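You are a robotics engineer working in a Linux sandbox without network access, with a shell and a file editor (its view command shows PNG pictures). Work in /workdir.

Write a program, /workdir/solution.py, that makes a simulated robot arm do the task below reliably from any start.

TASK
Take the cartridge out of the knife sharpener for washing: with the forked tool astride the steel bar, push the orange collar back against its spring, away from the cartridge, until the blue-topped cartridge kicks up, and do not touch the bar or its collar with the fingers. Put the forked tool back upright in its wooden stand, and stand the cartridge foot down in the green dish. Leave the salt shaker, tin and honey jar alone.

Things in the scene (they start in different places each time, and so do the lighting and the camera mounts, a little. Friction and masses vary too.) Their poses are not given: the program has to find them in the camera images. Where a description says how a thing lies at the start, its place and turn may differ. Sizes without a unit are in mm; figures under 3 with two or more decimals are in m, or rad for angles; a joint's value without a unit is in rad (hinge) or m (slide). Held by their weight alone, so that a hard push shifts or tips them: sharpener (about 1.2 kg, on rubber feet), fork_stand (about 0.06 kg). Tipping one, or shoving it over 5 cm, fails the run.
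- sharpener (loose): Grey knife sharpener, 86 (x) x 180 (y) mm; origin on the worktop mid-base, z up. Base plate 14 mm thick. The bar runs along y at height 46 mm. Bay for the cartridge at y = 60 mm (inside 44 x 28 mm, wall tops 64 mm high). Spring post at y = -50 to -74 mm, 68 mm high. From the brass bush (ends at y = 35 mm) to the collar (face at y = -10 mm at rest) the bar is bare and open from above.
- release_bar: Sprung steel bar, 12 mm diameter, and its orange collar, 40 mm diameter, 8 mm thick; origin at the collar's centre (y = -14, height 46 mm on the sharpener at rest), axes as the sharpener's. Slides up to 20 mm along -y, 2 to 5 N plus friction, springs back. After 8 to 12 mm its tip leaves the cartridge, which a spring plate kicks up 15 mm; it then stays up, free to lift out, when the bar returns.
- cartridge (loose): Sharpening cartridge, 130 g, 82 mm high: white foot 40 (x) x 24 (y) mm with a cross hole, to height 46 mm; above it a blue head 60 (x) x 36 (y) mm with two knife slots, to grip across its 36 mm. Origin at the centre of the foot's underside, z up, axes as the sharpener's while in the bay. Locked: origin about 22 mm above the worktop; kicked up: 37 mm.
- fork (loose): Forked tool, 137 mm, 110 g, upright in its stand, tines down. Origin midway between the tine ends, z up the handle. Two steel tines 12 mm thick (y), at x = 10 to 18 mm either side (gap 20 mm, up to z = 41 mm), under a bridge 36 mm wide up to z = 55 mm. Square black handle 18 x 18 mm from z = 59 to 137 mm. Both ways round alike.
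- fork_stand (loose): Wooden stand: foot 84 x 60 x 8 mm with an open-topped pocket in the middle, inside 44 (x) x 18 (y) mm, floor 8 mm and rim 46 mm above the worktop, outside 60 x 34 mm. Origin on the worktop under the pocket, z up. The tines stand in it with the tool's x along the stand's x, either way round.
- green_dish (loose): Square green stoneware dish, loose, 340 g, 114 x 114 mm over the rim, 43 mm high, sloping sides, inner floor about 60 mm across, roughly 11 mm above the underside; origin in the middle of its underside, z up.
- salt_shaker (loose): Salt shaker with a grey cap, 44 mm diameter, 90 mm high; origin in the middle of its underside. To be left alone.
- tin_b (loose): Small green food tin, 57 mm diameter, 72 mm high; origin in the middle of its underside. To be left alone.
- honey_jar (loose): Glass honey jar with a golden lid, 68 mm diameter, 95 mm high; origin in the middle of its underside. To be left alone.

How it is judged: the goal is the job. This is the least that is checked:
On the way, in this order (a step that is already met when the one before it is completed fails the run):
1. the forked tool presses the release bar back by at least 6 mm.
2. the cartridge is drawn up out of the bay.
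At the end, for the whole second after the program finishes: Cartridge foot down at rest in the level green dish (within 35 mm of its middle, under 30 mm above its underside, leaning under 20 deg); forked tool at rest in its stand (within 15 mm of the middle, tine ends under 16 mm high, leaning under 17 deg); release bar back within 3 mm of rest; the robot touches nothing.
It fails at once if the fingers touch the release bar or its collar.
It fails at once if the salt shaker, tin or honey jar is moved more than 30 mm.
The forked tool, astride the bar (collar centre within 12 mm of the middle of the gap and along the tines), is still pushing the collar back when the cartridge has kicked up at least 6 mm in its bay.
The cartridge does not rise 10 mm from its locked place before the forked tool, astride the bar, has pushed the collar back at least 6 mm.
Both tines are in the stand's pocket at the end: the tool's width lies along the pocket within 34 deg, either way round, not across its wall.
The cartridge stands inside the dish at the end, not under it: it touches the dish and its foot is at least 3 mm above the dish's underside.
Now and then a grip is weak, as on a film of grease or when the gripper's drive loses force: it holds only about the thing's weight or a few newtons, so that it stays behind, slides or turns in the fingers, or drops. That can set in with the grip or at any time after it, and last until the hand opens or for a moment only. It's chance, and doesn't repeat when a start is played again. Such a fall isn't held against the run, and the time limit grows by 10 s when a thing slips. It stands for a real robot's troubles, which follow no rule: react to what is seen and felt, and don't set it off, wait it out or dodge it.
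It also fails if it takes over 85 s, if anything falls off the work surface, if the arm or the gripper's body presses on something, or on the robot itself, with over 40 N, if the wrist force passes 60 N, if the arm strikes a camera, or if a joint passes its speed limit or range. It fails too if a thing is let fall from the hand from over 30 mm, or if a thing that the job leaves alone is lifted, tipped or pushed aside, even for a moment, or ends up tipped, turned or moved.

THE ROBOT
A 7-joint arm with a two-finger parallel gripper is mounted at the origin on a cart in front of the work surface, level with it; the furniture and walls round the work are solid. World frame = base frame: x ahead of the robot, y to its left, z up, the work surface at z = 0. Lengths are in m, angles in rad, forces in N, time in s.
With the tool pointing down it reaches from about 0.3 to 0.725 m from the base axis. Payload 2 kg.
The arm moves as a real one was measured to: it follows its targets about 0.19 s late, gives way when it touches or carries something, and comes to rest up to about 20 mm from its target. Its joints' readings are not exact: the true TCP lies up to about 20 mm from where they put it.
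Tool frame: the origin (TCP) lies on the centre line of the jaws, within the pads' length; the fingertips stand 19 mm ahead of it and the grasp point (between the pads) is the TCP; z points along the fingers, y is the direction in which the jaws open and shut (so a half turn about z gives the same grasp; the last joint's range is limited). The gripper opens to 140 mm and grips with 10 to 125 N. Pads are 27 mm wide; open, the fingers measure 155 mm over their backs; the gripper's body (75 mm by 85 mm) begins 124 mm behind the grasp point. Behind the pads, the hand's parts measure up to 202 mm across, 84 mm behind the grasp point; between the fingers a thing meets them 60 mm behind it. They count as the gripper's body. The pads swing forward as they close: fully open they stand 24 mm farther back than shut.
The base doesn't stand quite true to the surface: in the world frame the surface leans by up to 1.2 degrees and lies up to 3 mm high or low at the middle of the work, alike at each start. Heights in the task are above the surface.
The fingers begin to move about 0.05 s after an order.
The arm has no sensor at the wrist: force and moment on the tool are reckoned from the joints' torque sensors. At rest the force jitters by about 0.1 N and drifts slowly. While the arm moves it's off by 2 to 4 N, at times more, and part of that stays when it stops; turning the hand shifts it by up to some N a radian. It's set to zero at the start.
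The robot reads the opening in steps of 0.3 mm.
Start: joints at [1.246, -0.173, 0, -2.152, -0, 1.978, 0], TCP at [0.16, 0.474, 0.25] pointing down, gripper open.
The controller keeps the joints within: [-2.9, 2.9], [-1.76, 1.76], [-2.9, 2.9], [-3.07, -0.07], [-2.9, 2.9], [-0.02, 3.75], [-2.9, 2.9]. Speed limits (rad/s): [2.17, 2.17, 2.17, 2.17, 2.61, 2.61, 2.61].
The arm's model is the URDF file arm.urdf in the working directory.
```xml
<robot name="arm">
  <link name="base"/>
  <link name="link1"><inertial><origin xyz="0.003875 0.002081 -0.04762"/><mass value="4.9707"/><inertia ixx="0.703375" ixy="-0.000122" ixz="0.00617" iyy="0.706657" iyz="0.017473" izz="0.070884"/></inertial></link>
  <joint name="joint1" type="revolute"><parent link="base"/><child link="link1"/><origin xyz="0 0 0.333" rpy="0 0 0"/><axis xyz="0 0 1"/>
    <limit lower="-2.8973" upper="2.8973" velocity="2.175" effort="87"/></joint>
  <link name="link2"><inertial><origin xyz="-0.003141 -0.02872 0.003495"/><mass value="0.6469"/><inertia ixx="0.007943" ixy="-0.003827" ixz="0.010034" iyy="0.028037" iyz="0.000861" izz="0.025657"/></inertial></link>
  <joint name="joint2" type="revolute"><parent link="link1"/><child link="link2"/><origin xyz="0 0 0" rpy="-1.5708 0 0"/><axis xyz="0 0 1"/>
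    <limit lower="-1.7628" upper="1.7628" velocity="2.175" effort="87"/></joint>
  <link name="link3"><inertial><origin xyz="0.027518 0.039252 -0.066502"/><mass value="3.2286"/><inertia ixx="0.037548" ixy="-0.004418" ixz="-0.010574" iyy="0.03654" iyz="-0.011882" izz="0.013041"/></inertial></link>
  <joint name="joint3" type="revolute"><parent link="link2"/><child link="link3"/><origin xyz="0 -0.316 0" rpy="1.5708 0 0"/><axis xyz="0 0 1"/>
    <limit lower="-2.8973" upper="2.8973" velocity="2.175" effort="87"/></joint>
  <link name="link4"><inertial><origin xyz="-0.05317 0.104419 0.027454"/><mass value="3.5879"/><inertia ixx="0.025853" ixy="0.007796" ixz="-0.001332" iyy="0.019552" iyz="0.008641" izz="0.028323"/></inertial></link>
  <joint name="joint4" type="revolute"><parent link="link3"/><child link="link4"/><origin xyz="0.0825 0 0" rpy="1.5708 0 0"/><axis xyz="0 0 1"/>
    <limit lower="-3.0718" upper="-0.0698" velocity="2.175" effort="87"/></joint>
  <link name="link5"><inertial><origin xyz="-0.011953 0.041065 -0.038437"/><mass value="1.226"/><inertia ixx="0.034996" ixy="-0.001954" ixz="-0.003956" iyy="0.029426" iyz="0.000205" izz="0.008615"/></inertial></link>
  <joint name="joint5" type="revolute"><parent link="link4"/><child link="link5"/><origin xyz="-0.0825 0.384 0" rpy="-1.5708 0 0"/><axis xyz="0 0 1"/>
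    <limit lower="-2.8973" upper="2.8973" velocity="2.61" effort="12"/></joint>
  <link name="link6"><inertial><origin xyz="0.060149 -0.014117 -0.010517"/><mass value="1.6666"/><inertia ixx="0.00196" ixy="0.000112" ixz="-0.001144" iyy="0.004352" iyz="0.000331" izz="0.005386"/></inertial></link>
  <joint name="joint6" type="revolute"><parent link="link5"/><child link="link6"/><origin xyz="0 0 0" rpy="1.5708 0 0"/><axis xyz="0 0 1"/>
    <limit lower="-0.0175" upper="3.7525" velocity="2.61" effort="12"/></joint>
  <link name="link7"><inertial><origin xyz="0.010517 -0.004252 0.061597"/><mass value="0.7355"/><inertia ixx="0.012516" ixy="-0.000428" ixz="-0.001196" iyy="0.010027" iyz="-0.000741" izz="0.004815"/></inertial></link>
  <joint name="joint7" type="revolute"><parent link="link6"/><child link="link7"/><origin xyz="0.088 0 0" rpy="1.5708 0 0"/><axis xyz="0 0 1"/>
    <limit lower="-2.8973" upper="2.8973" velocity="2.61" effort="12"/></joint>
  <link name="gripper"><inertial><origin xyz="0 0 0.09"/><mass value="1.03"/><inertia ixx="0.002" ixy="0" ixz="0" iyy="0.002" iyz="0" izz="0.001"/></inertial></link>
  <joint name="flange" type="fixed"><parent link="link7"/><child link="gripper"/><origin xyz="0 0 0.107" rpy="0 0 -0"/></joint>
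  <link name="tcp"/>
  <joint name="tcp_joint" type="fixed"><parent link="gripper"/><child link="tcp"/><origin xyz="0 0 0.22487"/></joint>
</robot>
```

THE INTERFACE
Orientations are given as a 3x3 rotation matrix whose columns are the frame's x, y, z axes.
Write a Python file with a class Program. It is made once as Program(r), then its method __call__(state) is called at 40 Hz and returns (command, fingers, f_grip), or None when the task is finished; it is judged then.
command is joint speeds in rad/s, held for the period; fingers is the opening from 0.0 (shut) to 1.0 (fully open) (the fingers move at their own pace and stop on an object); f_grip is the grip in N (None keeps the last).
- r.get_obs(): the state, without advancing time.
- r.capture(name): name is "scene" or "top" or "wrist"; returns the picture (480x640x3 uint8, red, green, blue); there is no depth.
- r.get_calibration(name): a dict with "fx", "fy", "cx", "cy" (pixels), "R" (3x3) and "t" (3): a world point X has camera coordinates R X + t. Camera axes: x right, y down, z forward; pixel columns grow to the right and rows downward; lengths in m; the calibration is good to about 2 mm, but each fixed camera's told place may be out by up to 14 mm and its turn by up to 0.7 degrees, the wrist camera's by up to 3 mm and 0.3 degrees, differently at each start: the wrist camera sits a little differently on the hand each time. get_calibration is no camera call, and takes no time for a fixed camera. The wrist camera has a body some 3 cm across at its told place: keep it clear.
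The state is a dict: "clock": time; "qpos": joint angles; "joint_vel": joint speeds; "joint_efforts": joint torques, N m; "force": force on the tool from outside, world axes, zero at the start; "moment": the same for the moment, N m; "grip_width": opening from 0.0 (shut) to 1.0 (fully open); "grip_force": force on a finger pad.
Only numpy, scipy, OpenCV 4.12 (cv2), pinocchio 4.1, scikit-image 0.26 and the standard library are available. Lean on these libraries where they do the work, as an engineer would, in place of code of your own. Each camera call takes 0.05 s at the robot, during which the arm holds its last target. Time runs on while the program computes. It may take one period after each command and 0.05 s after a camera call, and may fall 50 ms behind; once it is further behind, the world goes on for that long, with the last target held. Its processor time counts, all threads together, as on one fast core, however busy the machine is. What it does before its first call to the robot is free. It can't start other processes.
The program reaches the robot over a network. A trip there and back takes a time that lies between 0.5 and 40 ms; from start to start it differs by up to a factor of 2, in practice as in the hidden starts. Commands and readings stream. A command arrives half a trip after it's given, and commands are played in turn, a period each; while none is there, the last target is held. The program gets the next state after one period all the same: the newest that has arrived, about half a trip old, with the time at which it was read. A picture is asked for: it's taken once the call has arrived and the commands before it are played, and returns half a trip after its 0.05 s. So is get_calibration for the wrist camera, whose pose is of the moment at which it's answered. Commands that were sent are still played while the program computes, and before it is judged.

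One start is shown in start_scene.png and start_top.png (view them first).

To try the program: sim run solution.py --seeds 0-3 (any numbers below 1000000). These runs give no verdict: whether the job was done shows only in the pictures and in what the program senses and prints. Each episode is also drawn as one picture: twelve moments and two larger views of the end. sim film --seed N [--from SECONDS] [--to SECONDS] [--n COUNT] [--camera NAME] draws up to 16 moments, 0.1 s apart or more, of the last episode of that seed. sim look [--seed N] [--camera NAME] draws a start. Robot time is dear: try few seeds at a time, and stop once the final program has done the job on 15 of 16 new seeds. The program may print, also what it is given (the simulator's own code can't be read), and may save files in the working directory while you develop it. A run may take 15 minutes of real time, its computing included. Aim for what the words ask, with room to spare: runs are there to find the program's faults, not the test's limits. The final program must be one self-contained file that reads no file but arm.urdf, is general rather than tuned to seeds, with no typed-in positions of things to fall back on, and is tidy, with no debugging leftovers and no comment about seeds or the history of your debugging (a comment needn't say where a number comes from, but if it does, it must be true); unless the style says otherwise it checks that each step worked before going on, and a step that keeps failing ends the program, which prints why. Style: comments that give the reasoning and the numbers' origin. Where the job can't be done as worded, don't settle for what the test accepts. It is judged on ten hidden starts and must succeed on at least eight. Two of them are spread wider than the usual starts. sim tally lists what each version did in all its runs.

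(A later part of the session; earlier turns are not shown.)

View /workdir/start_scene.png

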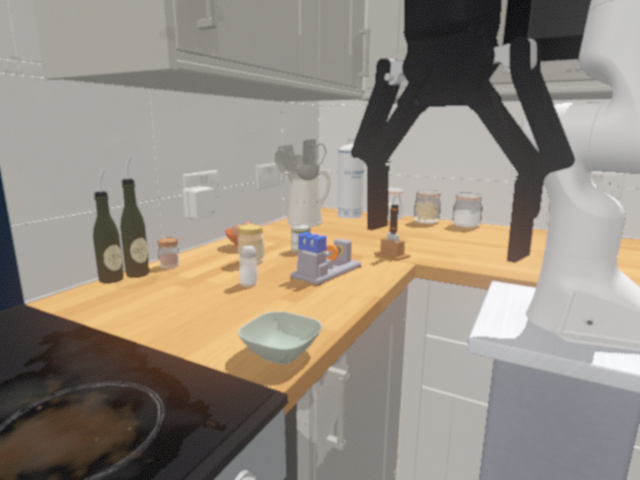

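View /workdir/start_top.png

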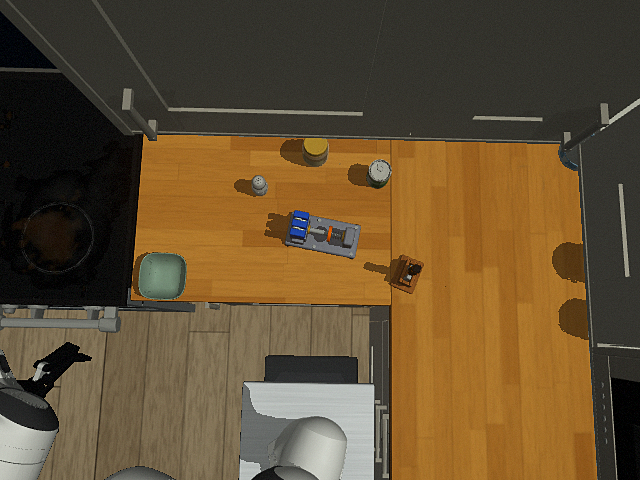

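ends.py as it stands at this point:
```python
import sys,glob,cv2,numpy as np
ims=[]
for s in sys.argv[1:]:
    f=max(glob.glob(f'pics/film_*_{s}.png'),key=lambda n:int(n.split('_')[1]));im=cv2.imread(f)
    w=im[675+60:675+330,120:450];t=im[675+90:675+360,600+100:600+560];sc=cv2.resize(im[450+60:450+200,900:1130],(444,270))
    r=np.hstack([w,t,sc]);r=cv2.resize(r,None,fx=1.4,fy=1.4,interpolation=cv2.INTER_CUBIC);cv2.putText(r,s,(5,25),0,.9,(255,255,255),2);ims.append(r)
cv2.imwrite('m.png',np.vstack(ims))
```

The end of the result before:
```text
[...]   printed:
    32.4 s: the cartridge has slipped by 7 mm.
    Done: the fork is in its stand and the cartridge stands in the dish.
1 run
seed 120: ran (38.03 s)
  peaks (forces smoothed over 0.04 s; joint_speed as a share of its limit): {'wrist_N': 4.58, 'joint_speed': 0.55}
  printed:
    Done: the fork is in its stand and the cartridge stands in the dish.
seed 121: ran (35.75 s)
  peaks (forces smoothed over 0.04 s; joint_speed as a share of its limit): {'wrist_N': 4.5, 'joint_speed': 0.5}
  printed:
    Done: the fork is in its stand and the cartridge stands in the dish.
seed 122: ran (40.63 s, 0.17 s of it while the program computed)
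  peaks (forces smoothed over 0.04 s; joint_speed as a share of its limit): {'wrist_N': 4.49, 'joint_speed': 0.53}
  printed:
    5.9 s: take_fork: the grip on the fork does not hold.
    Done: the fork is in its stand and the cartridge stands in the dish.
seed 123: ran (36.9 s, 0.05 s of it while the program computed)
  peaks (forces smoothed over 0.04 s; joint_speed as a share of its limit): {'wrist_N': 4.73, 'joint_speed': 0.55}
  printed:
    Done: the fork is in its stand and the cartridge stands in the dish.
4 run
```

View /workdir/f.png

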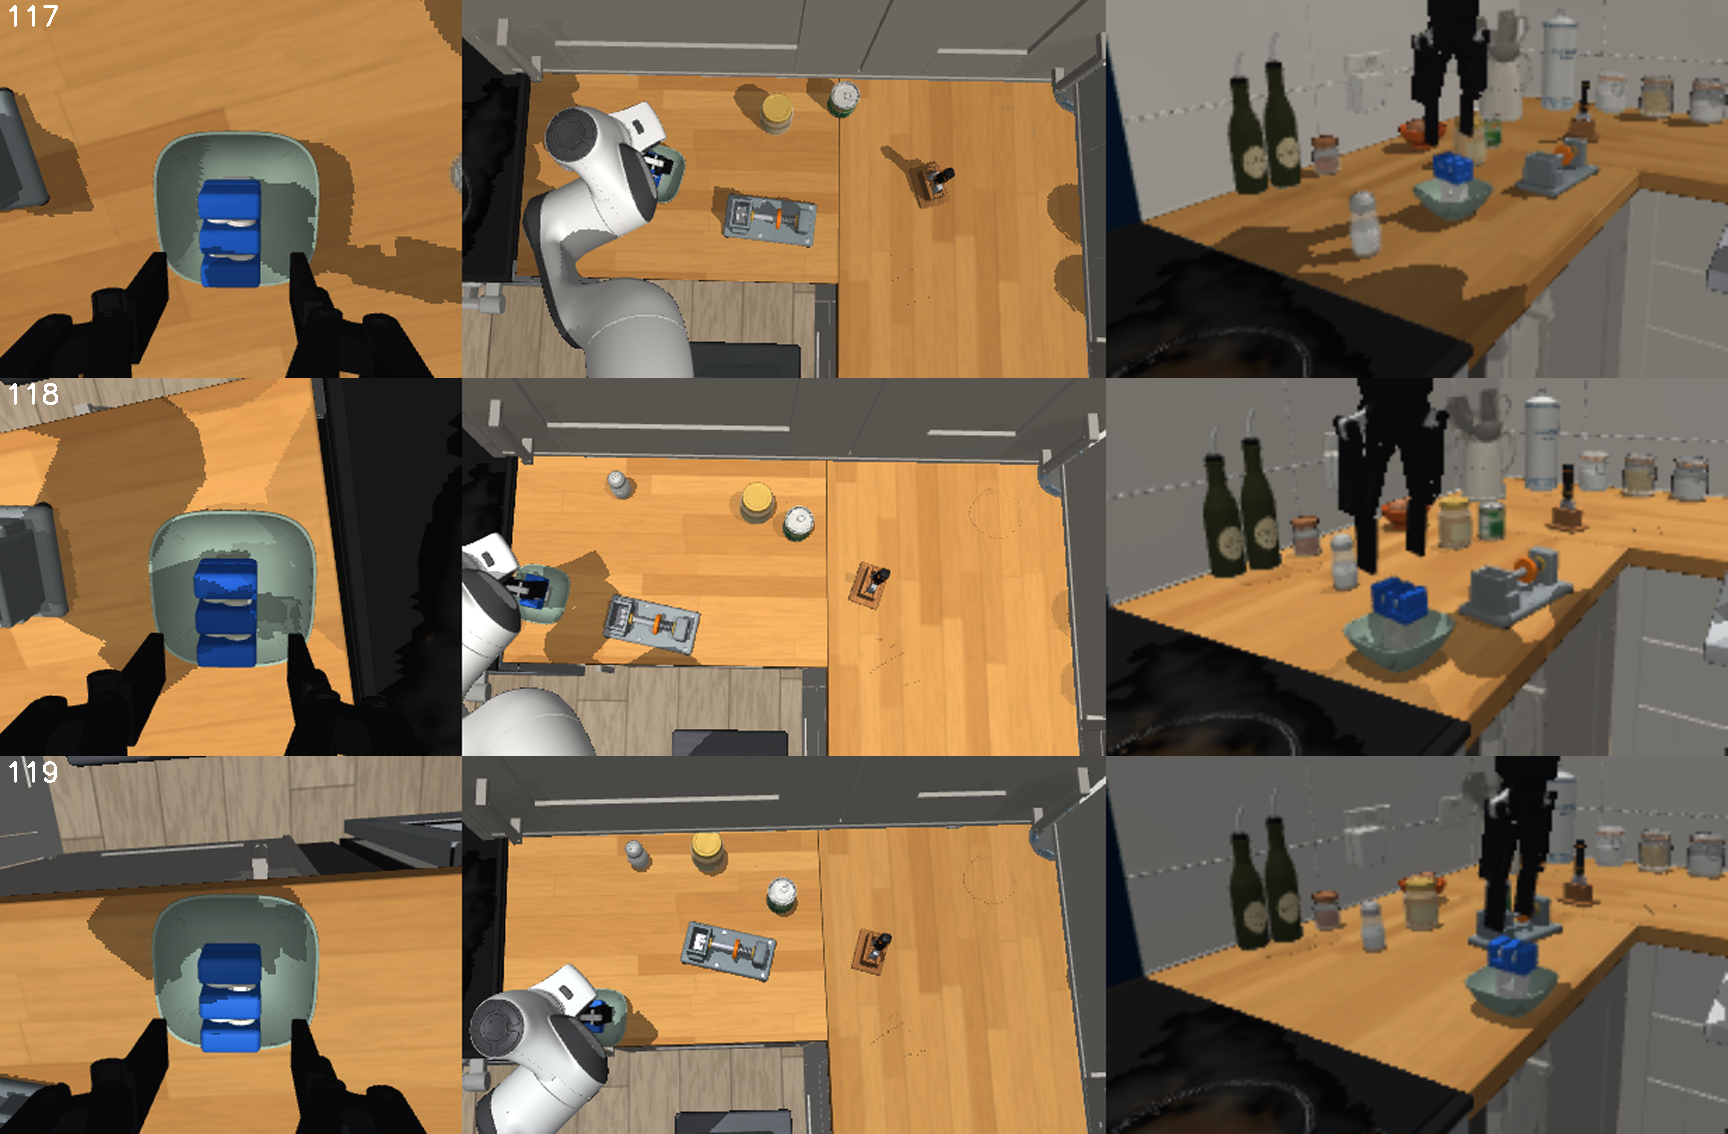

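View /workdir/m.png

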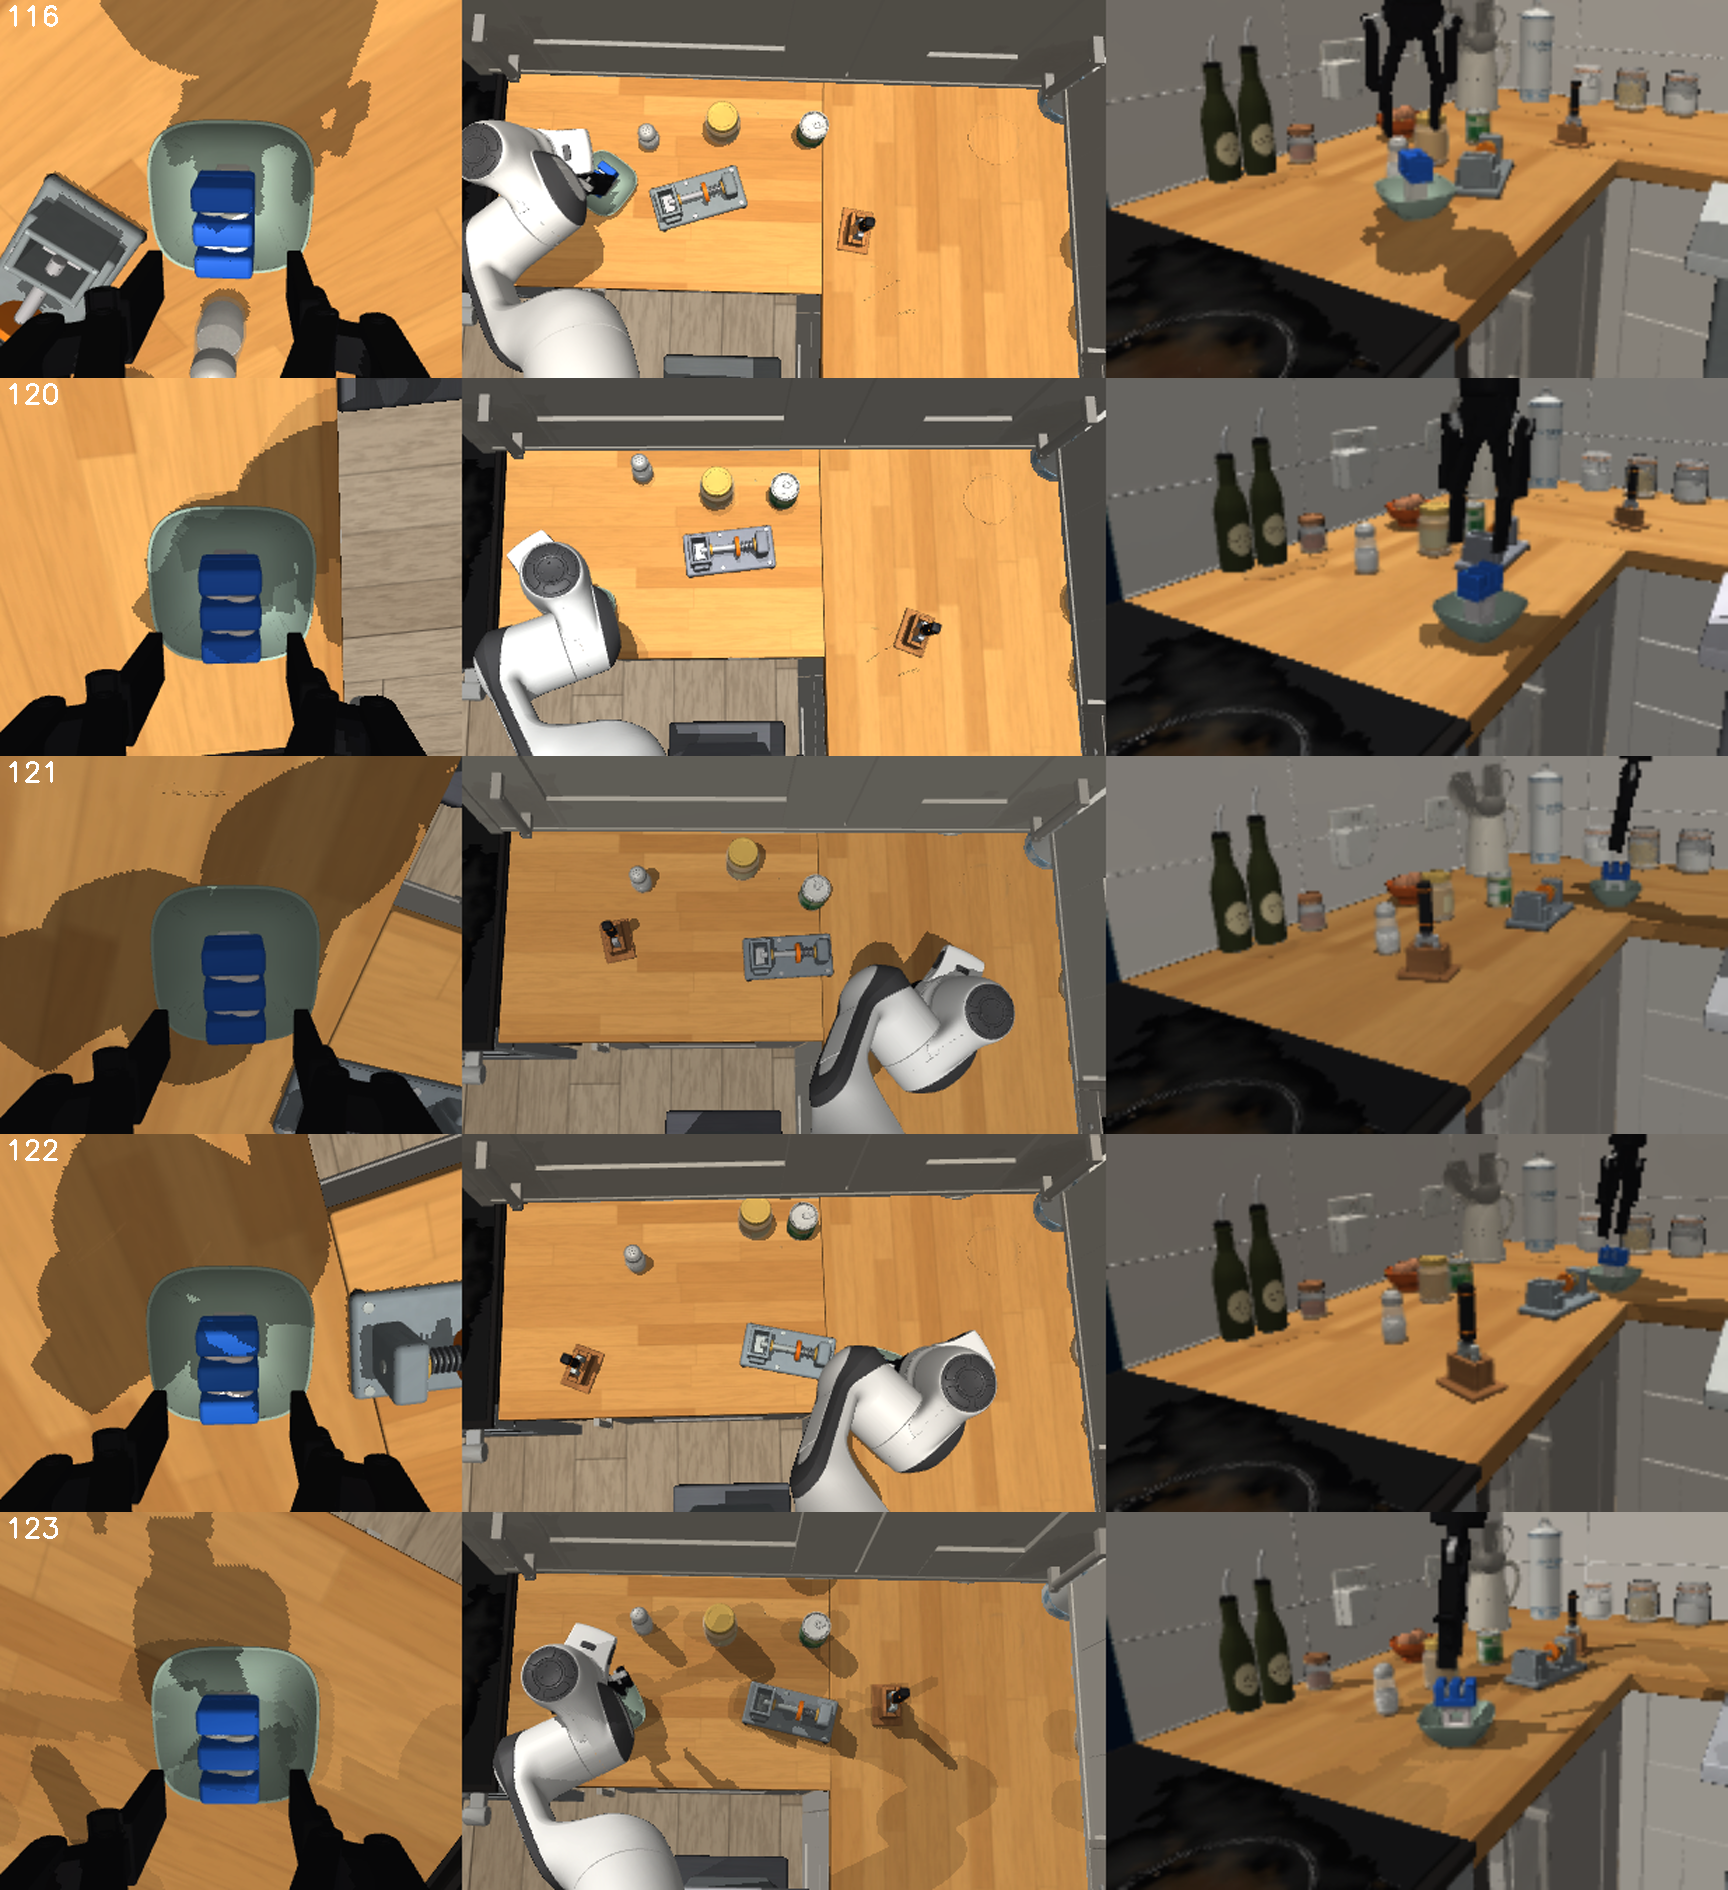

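```bash
cd /workdir && sim run solution.py --seeds 124-127 | grep -v drawn; python3 ends.py 124 125 126 127
```

View /workdir/m.png

```text
seed 124: ran (37.91 s, 0.08 s of it while the program computed)
  peaks (forces smoothed over 0.04 s; joint_speed as a share of its limit): {'wrist_N': 4.53, 'joint_speed': 0.55}
  printed:
    Done: the fork is in its stand and the cartridge stands in the dish.
seed 125: ran (41.23 s, 0.28 s of it while the program computed)
  peaks (forces smoothed over 0.04 s; joint_speed as a share of its limit): {'wrist_N': 4.78, 'joint_speed': 0.55}
  printed:
    29.1 s: take_cartridge: the grip on the cartridge does not hold.
    Done: the fork is in its stand and the cartridge stands in the dish.
seed 126: ran (35.81 s, 0.07 s of it while the program computed)
  peaks (forces smoothed over 0.04 s; joint_speed as a share of its limit): {'wrist_N': 4.88, 'joint_speed': 0.55}
  printed:
    Done: the fork is in its stand and the cartridge stands in the dish.
seed 127: ran (40.87 s, 0.13 s of it while the program computed)
  peaks (forces smoothed over 0.04 s; joint_speed as a share of its limit): {'wrist_N': 5.52, 'joint_speed': 0.55}
  printed:
    7.0 s: take_fork: the grip on the fork does not hold.
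    Done: the fork is in its stand and the cartridge stands in the dish.
4 run
```

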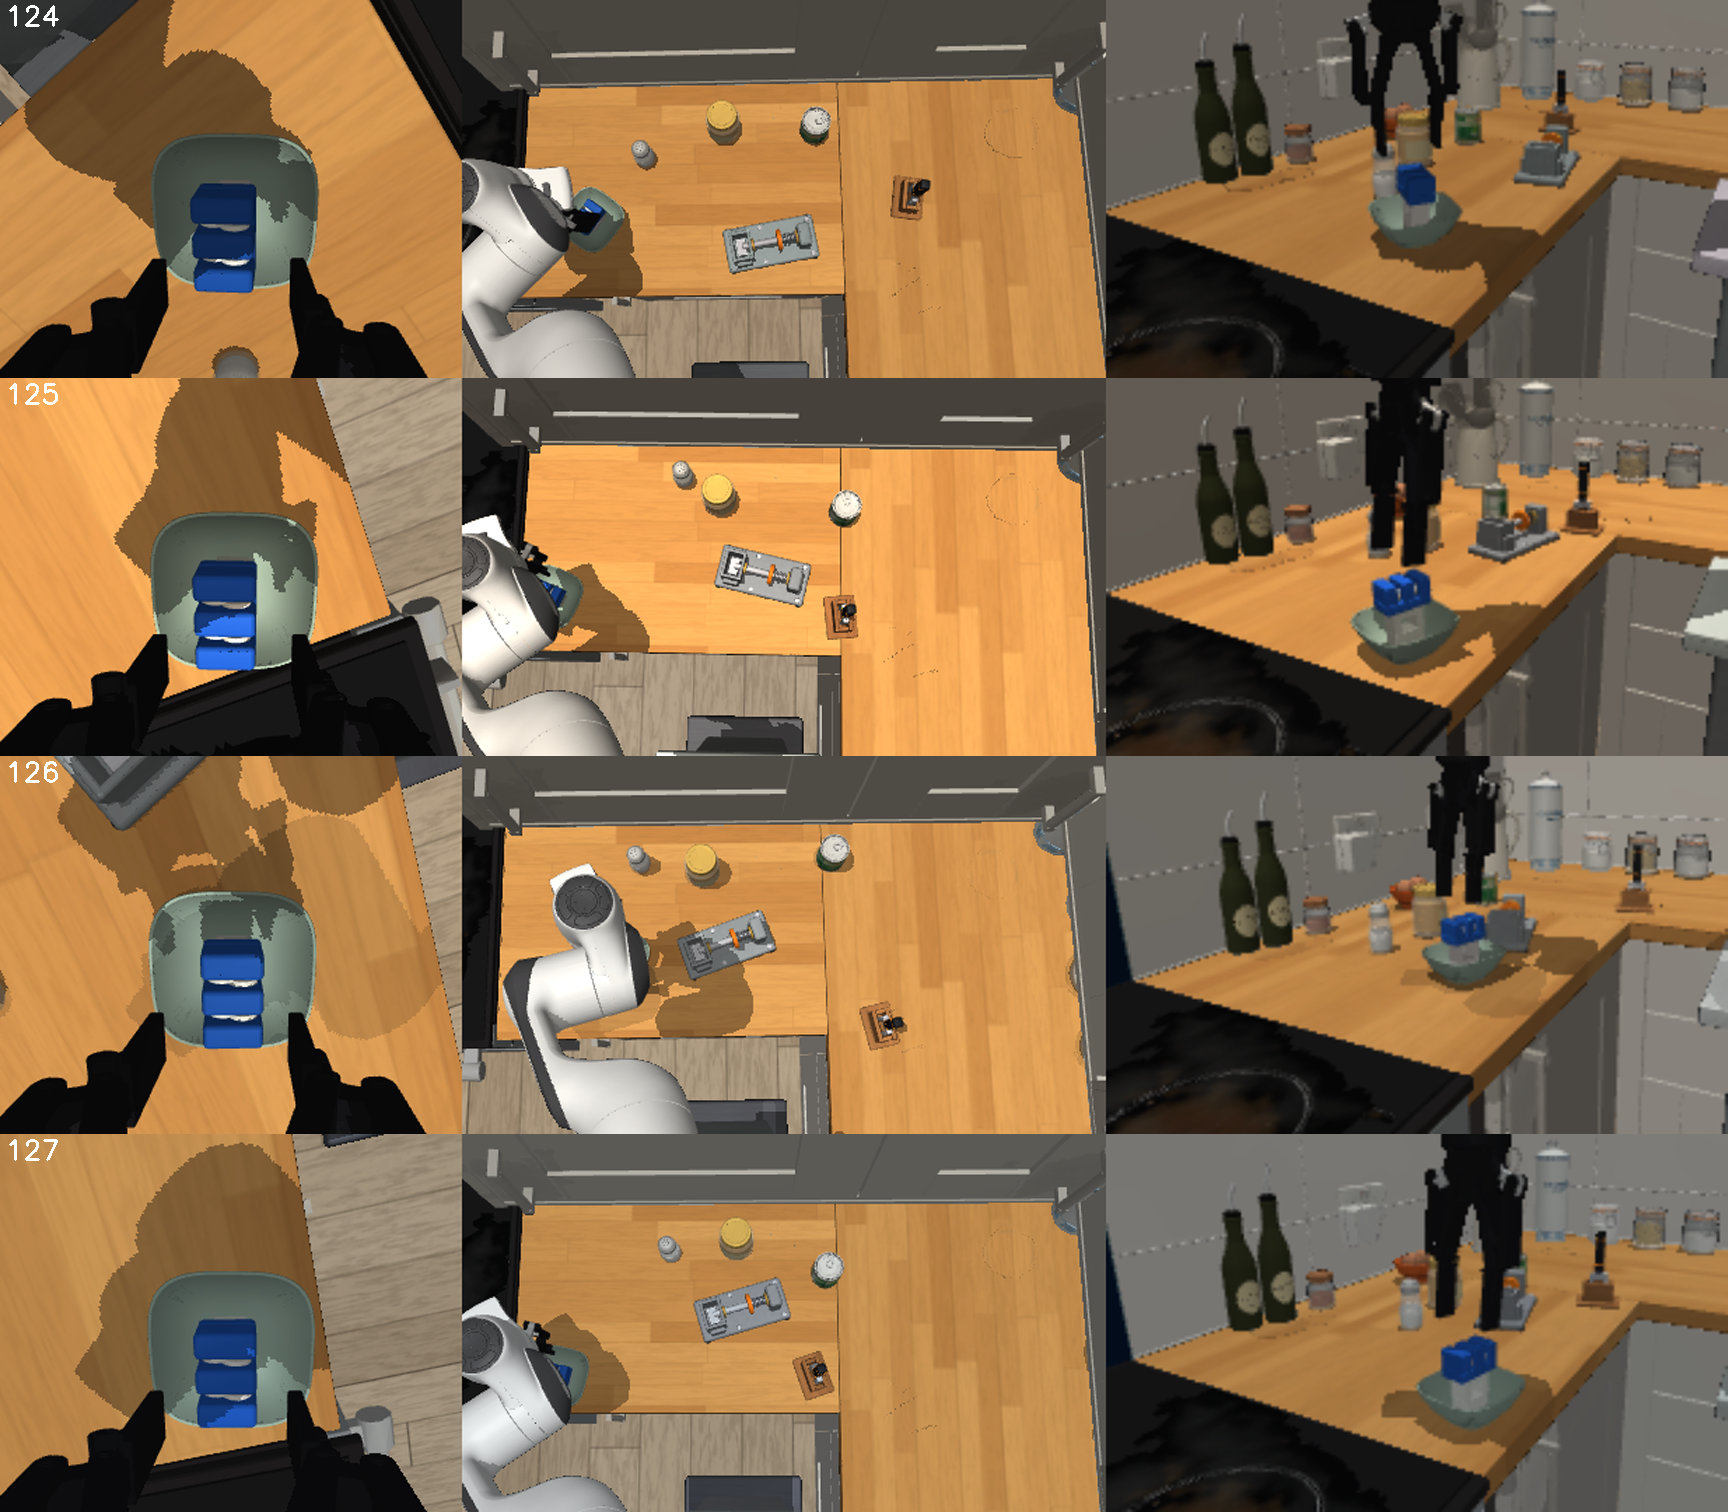

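```bash
cd /workdir && sim run solution.py --seeds 128-131 | grep -v drawn; python3 ends.py 128 129 130 131
```

View /workdir/m.png

```text
seed 128: ran (48.48 s, 0.07 s of it while the program computed)
  peaks (forces smoothed over 0.04 s; joint_speed as a share of its limit): {'wrist_N': 4.29, 'joint_speed': 0.55}
  printed:
    7.3 s: take_fork: the grip on the fork does not hold.
    35.7 s: take_cartridge: the grip on the cartridge does not hold.
    Done: the fork is in its stand and the cartridge stands in the dish.
seed 129: ran (37.8 s, 0.07 s of it while the program computed)
  peaks (forces smoothed over 0.04 s; joint_speed as a share of its limit): {'wrist_N': 4.28, 'joint_speed': 0.55}
  printed:
    Done: the fork is in its stand and the cartridge stands in the dish.
seed 130: ran (36.83 s, 0.06 s of it while the program computed)
  peaks (forces smoothed over 0.04 s; joint_speed as a share of its limit): {'wrist_N': 4.47, 'joint_speed': 0.55}
  printed:
    Done: the fork is in its stand and the cartridge stands in the dish.
seed 131: ran (38.16 s, 0.05 s of it while the program computed)
  peaks (forces smoothed over 0.04 s; joint_speed as a share of its limit): {'wrist_N': 4.81, 'joint_speed': 0.56}
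  printed:
    Done: the fork is in its stand and the cartridge stands in the dish.
4 run
```

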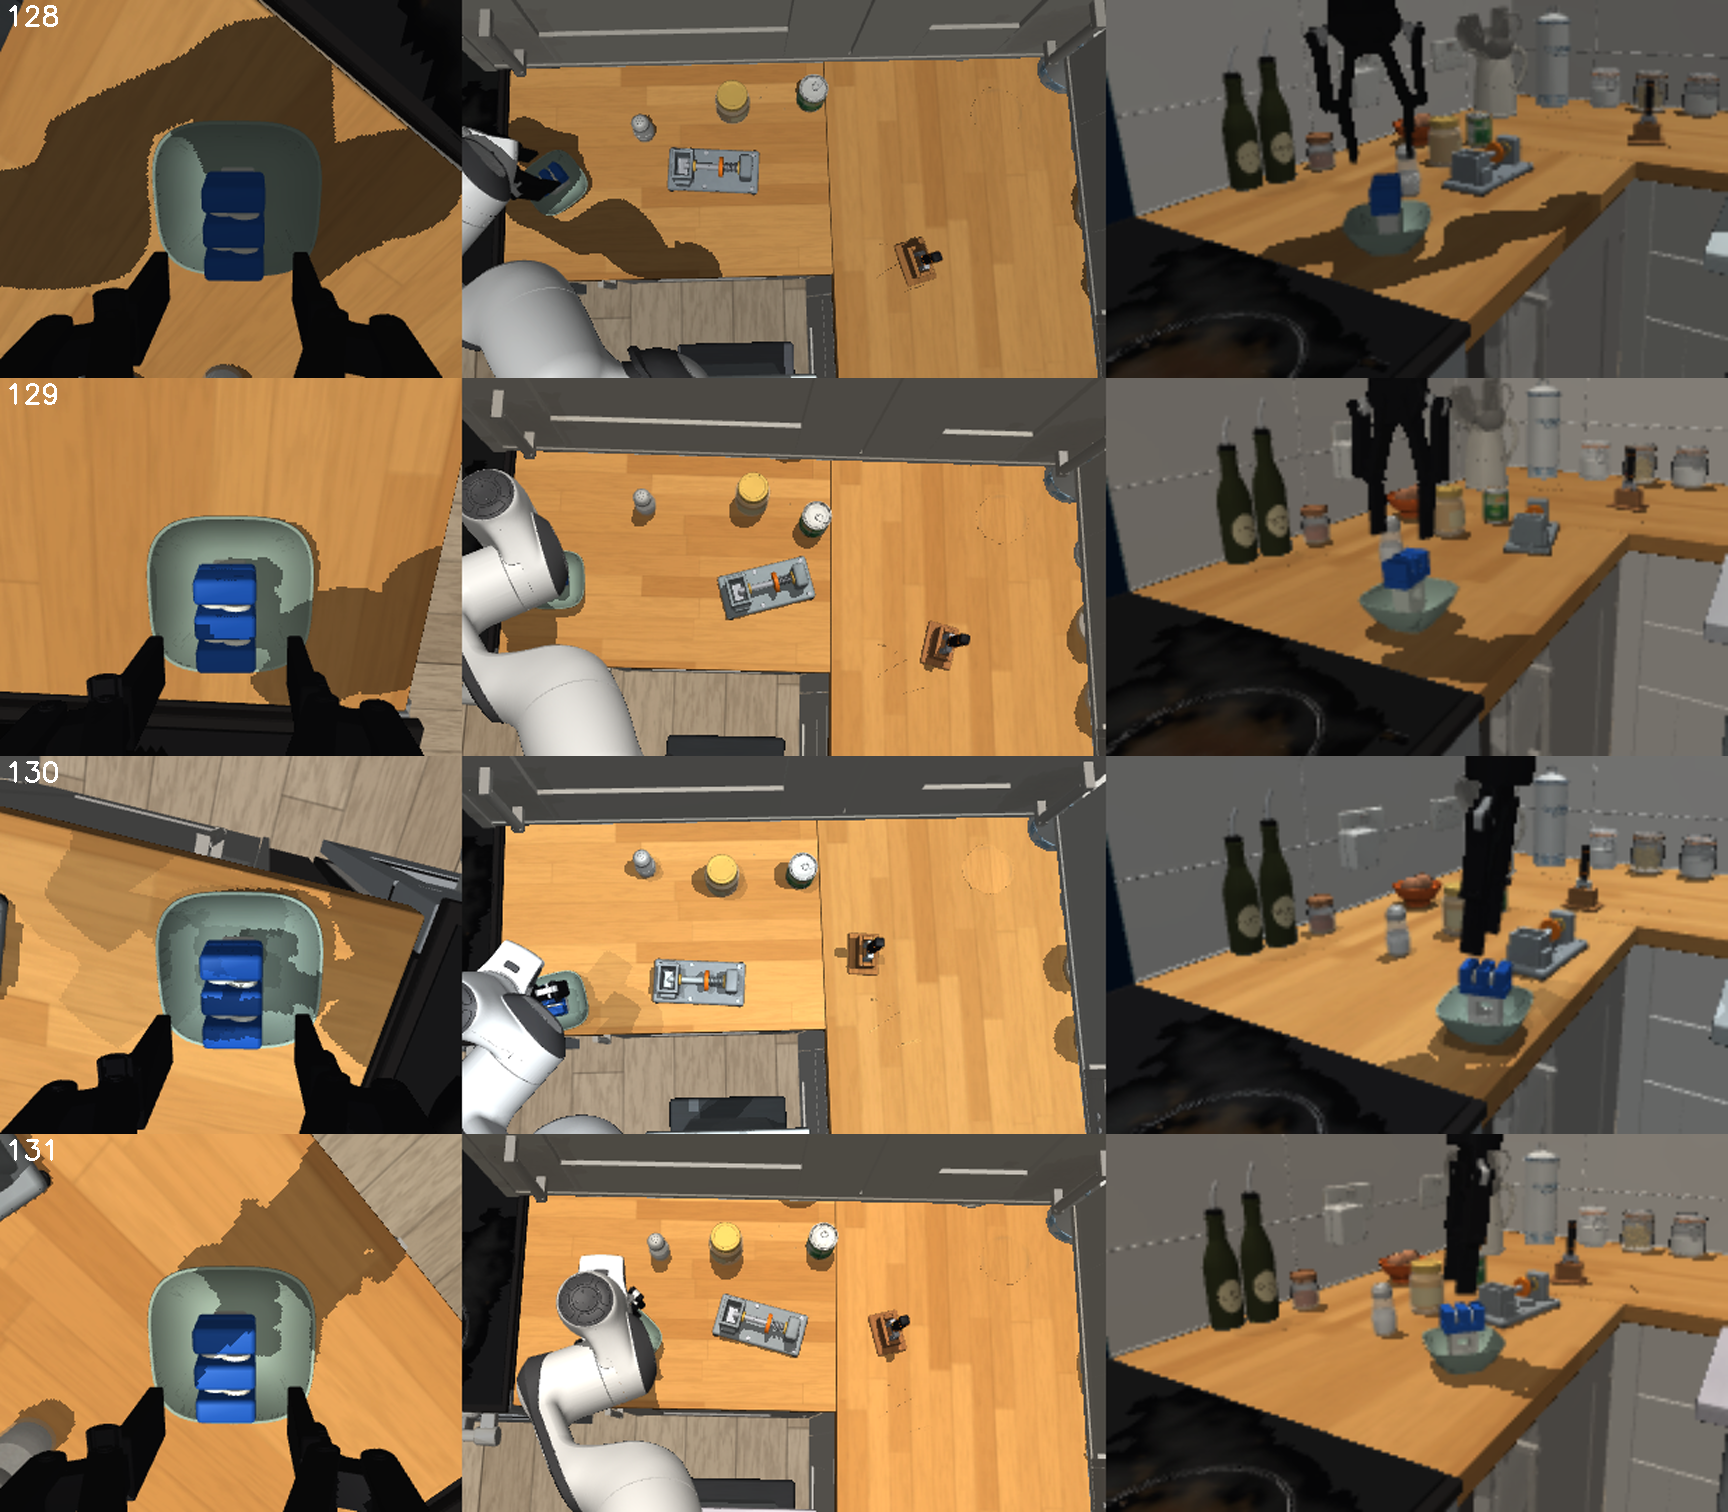

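```bash
cd /workdir && sim run solution.py --seeds 132-135 | grep -v drawn; python3 ends.py 132 133 134 135; md5sum solution.py; sim tally | tail -12
```

View /workdir/m.png

```text
seed 132: ran (35.58 s, 0.05 s of it while the program computed)
  peaks (forces smoothed over 0.04 s; joint_speed as a share of its limit): {'wrist_N': 4.36, 'joint_speed': 0.42}
  printed:
    Done: the fork is in its stand and the cartridge stands in the dish.
seed 133: ran (35.47 s, 0.12 s of it while the program computed)
  peaks (forces smoothed over 0.04 s; joint_speed as a share of its limit): {'wrist_N': 6.5, 'joint_speed': 0.44}
  printed:
    Done: the fork is in its stand and the cartridge stands in the dish.
seed 134: ran (49.98 s)
  peaks (forces smoothed over 0.04 s; joint_speed as a share of its limit): {'wrist_N': 4.41, 'joint_speed': 0.45}
  printed:
    7.8 s: take_fork: the grip on the fork does not hold.
    34.1 s: take_cartridge: the grip on the cartridge does not hold.
    37.8 s: take_cartridge: the grip on the cartridge does not hold.
    Done: the fork is in its stand and the cartridge stands in the dish.
seed 135: ran (36.15 s)
  peaks (forces smoothed over 0.04 s; joint_speed as a share of its limit): {'wrist_N': 4.86, 'joint_speed': 0.45}
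  printed:
    Done: the fork is in its stand and the cartridge stands in the dish.
4 run
a2ad24720e245cbcc3f2d3cc1c5ab0b6  solution.py
version 18, inj_16.py: 1 runs, on seeds 16; peak wrist force 4 N, highest fall 18 mm, largest shift of a thing to be left alone 0 mm
version 19, dev.py: 3 runs, on seeds 17-19; peak wrist force 8 N, highest fall 0 mm, largest shift of a thing to be left alone 0 mm
version 20, inj_17.py: 1 runs, on seeds 17; peak wrist force 4 N, highest fall 97 mm, largest shift of a thing to be left alone 0 mm
version 21, inj_18.py: 1 runs, on seeds 18; peak wrist force 8 N, highest fall 28 mm, largest shift of a thing to be left alone 0 mm
version 22, inj_18.py: 1 runs, on seeds 18; peak wrist force 6 N, highest fall 13 mm, largest shift of a thing to be left alone 0 mm
version 23, inj_19.py: 1 runs, on seeds 19; peak wrist force 6 N, highest fall 40 mm, largest shift of a thing to be left alone 0 mm
version 24, solution.py: 12 runs, on seeds 100-111; peak wrist force 7 N, highest fall 0 mm, largest shift of a thing to be left alone 1 mm
version 25, dev.py: 1 runs, on seeds 108; peak wrist force 2 N, highest fall 0 mm, largest shift of a thing to be left alone 0 mm
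version 26, dev.py: 1 runs, on seeds 108; peak wrist force 4 N, highest fall 0 mm, largest shift of a thing to be left alone 1 mm
version 27, solution.py: 8 runs, on seeds 112-119; peak wrist force 6 N, highest fall 0 mm, largest shift of a thing to be left alone 1 mm
version 28, cap.py: 41 runs, on seeds 30-69,116; peak wrist force 0 N, highest fall 0 mm, largest shift of a thing to be left alone 1 mm
version 29, solution.py as it stands: 17 runs, on seeds 116,120-135; peak wrist force 6 N, highest fall 0 mm, largest shift of a thing to be left alone 1 mm
```

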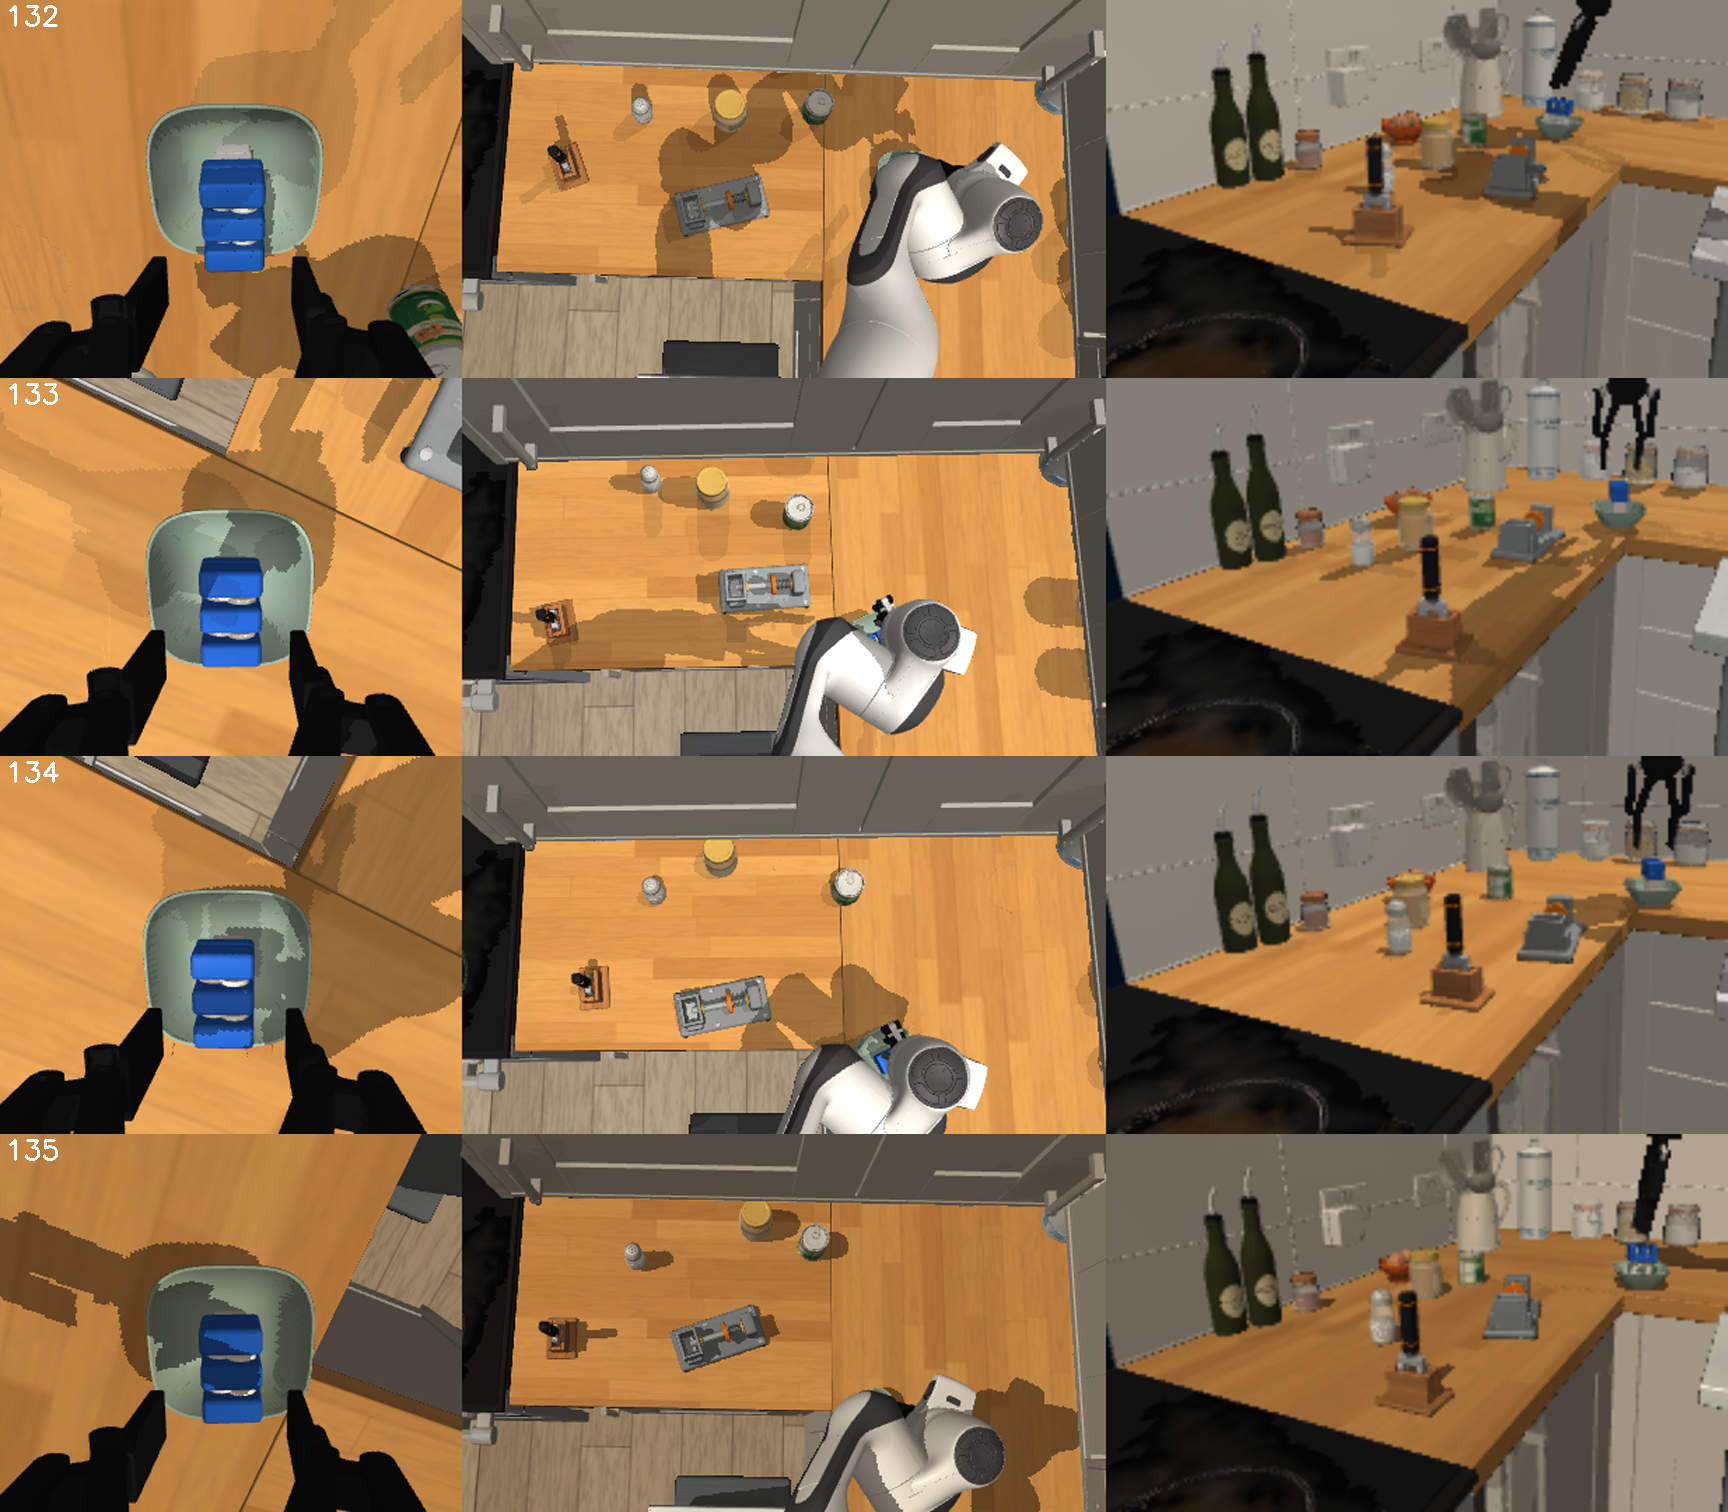

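```bash
cd /workdir && grep -niE "seed|debug|pickle|open\(|imwrite|imread|urdf|^import|^from" solution.py; wc -l solution.py; md5sum solution.py
```

```text
11:import itertools
12:from collections import Counter, deque, namedtuple
13:from contextlib import suppress
14:from functools import cache
16:import cv2
17:import numpy as np
18:import pinocchio as pin
668:        self.model = pin.buildModelFromUrdf("arm.urdf")
1578 solution.py
a2ad24720e245cbcc3f2d3cc1c5ab0b6  solution.py
```

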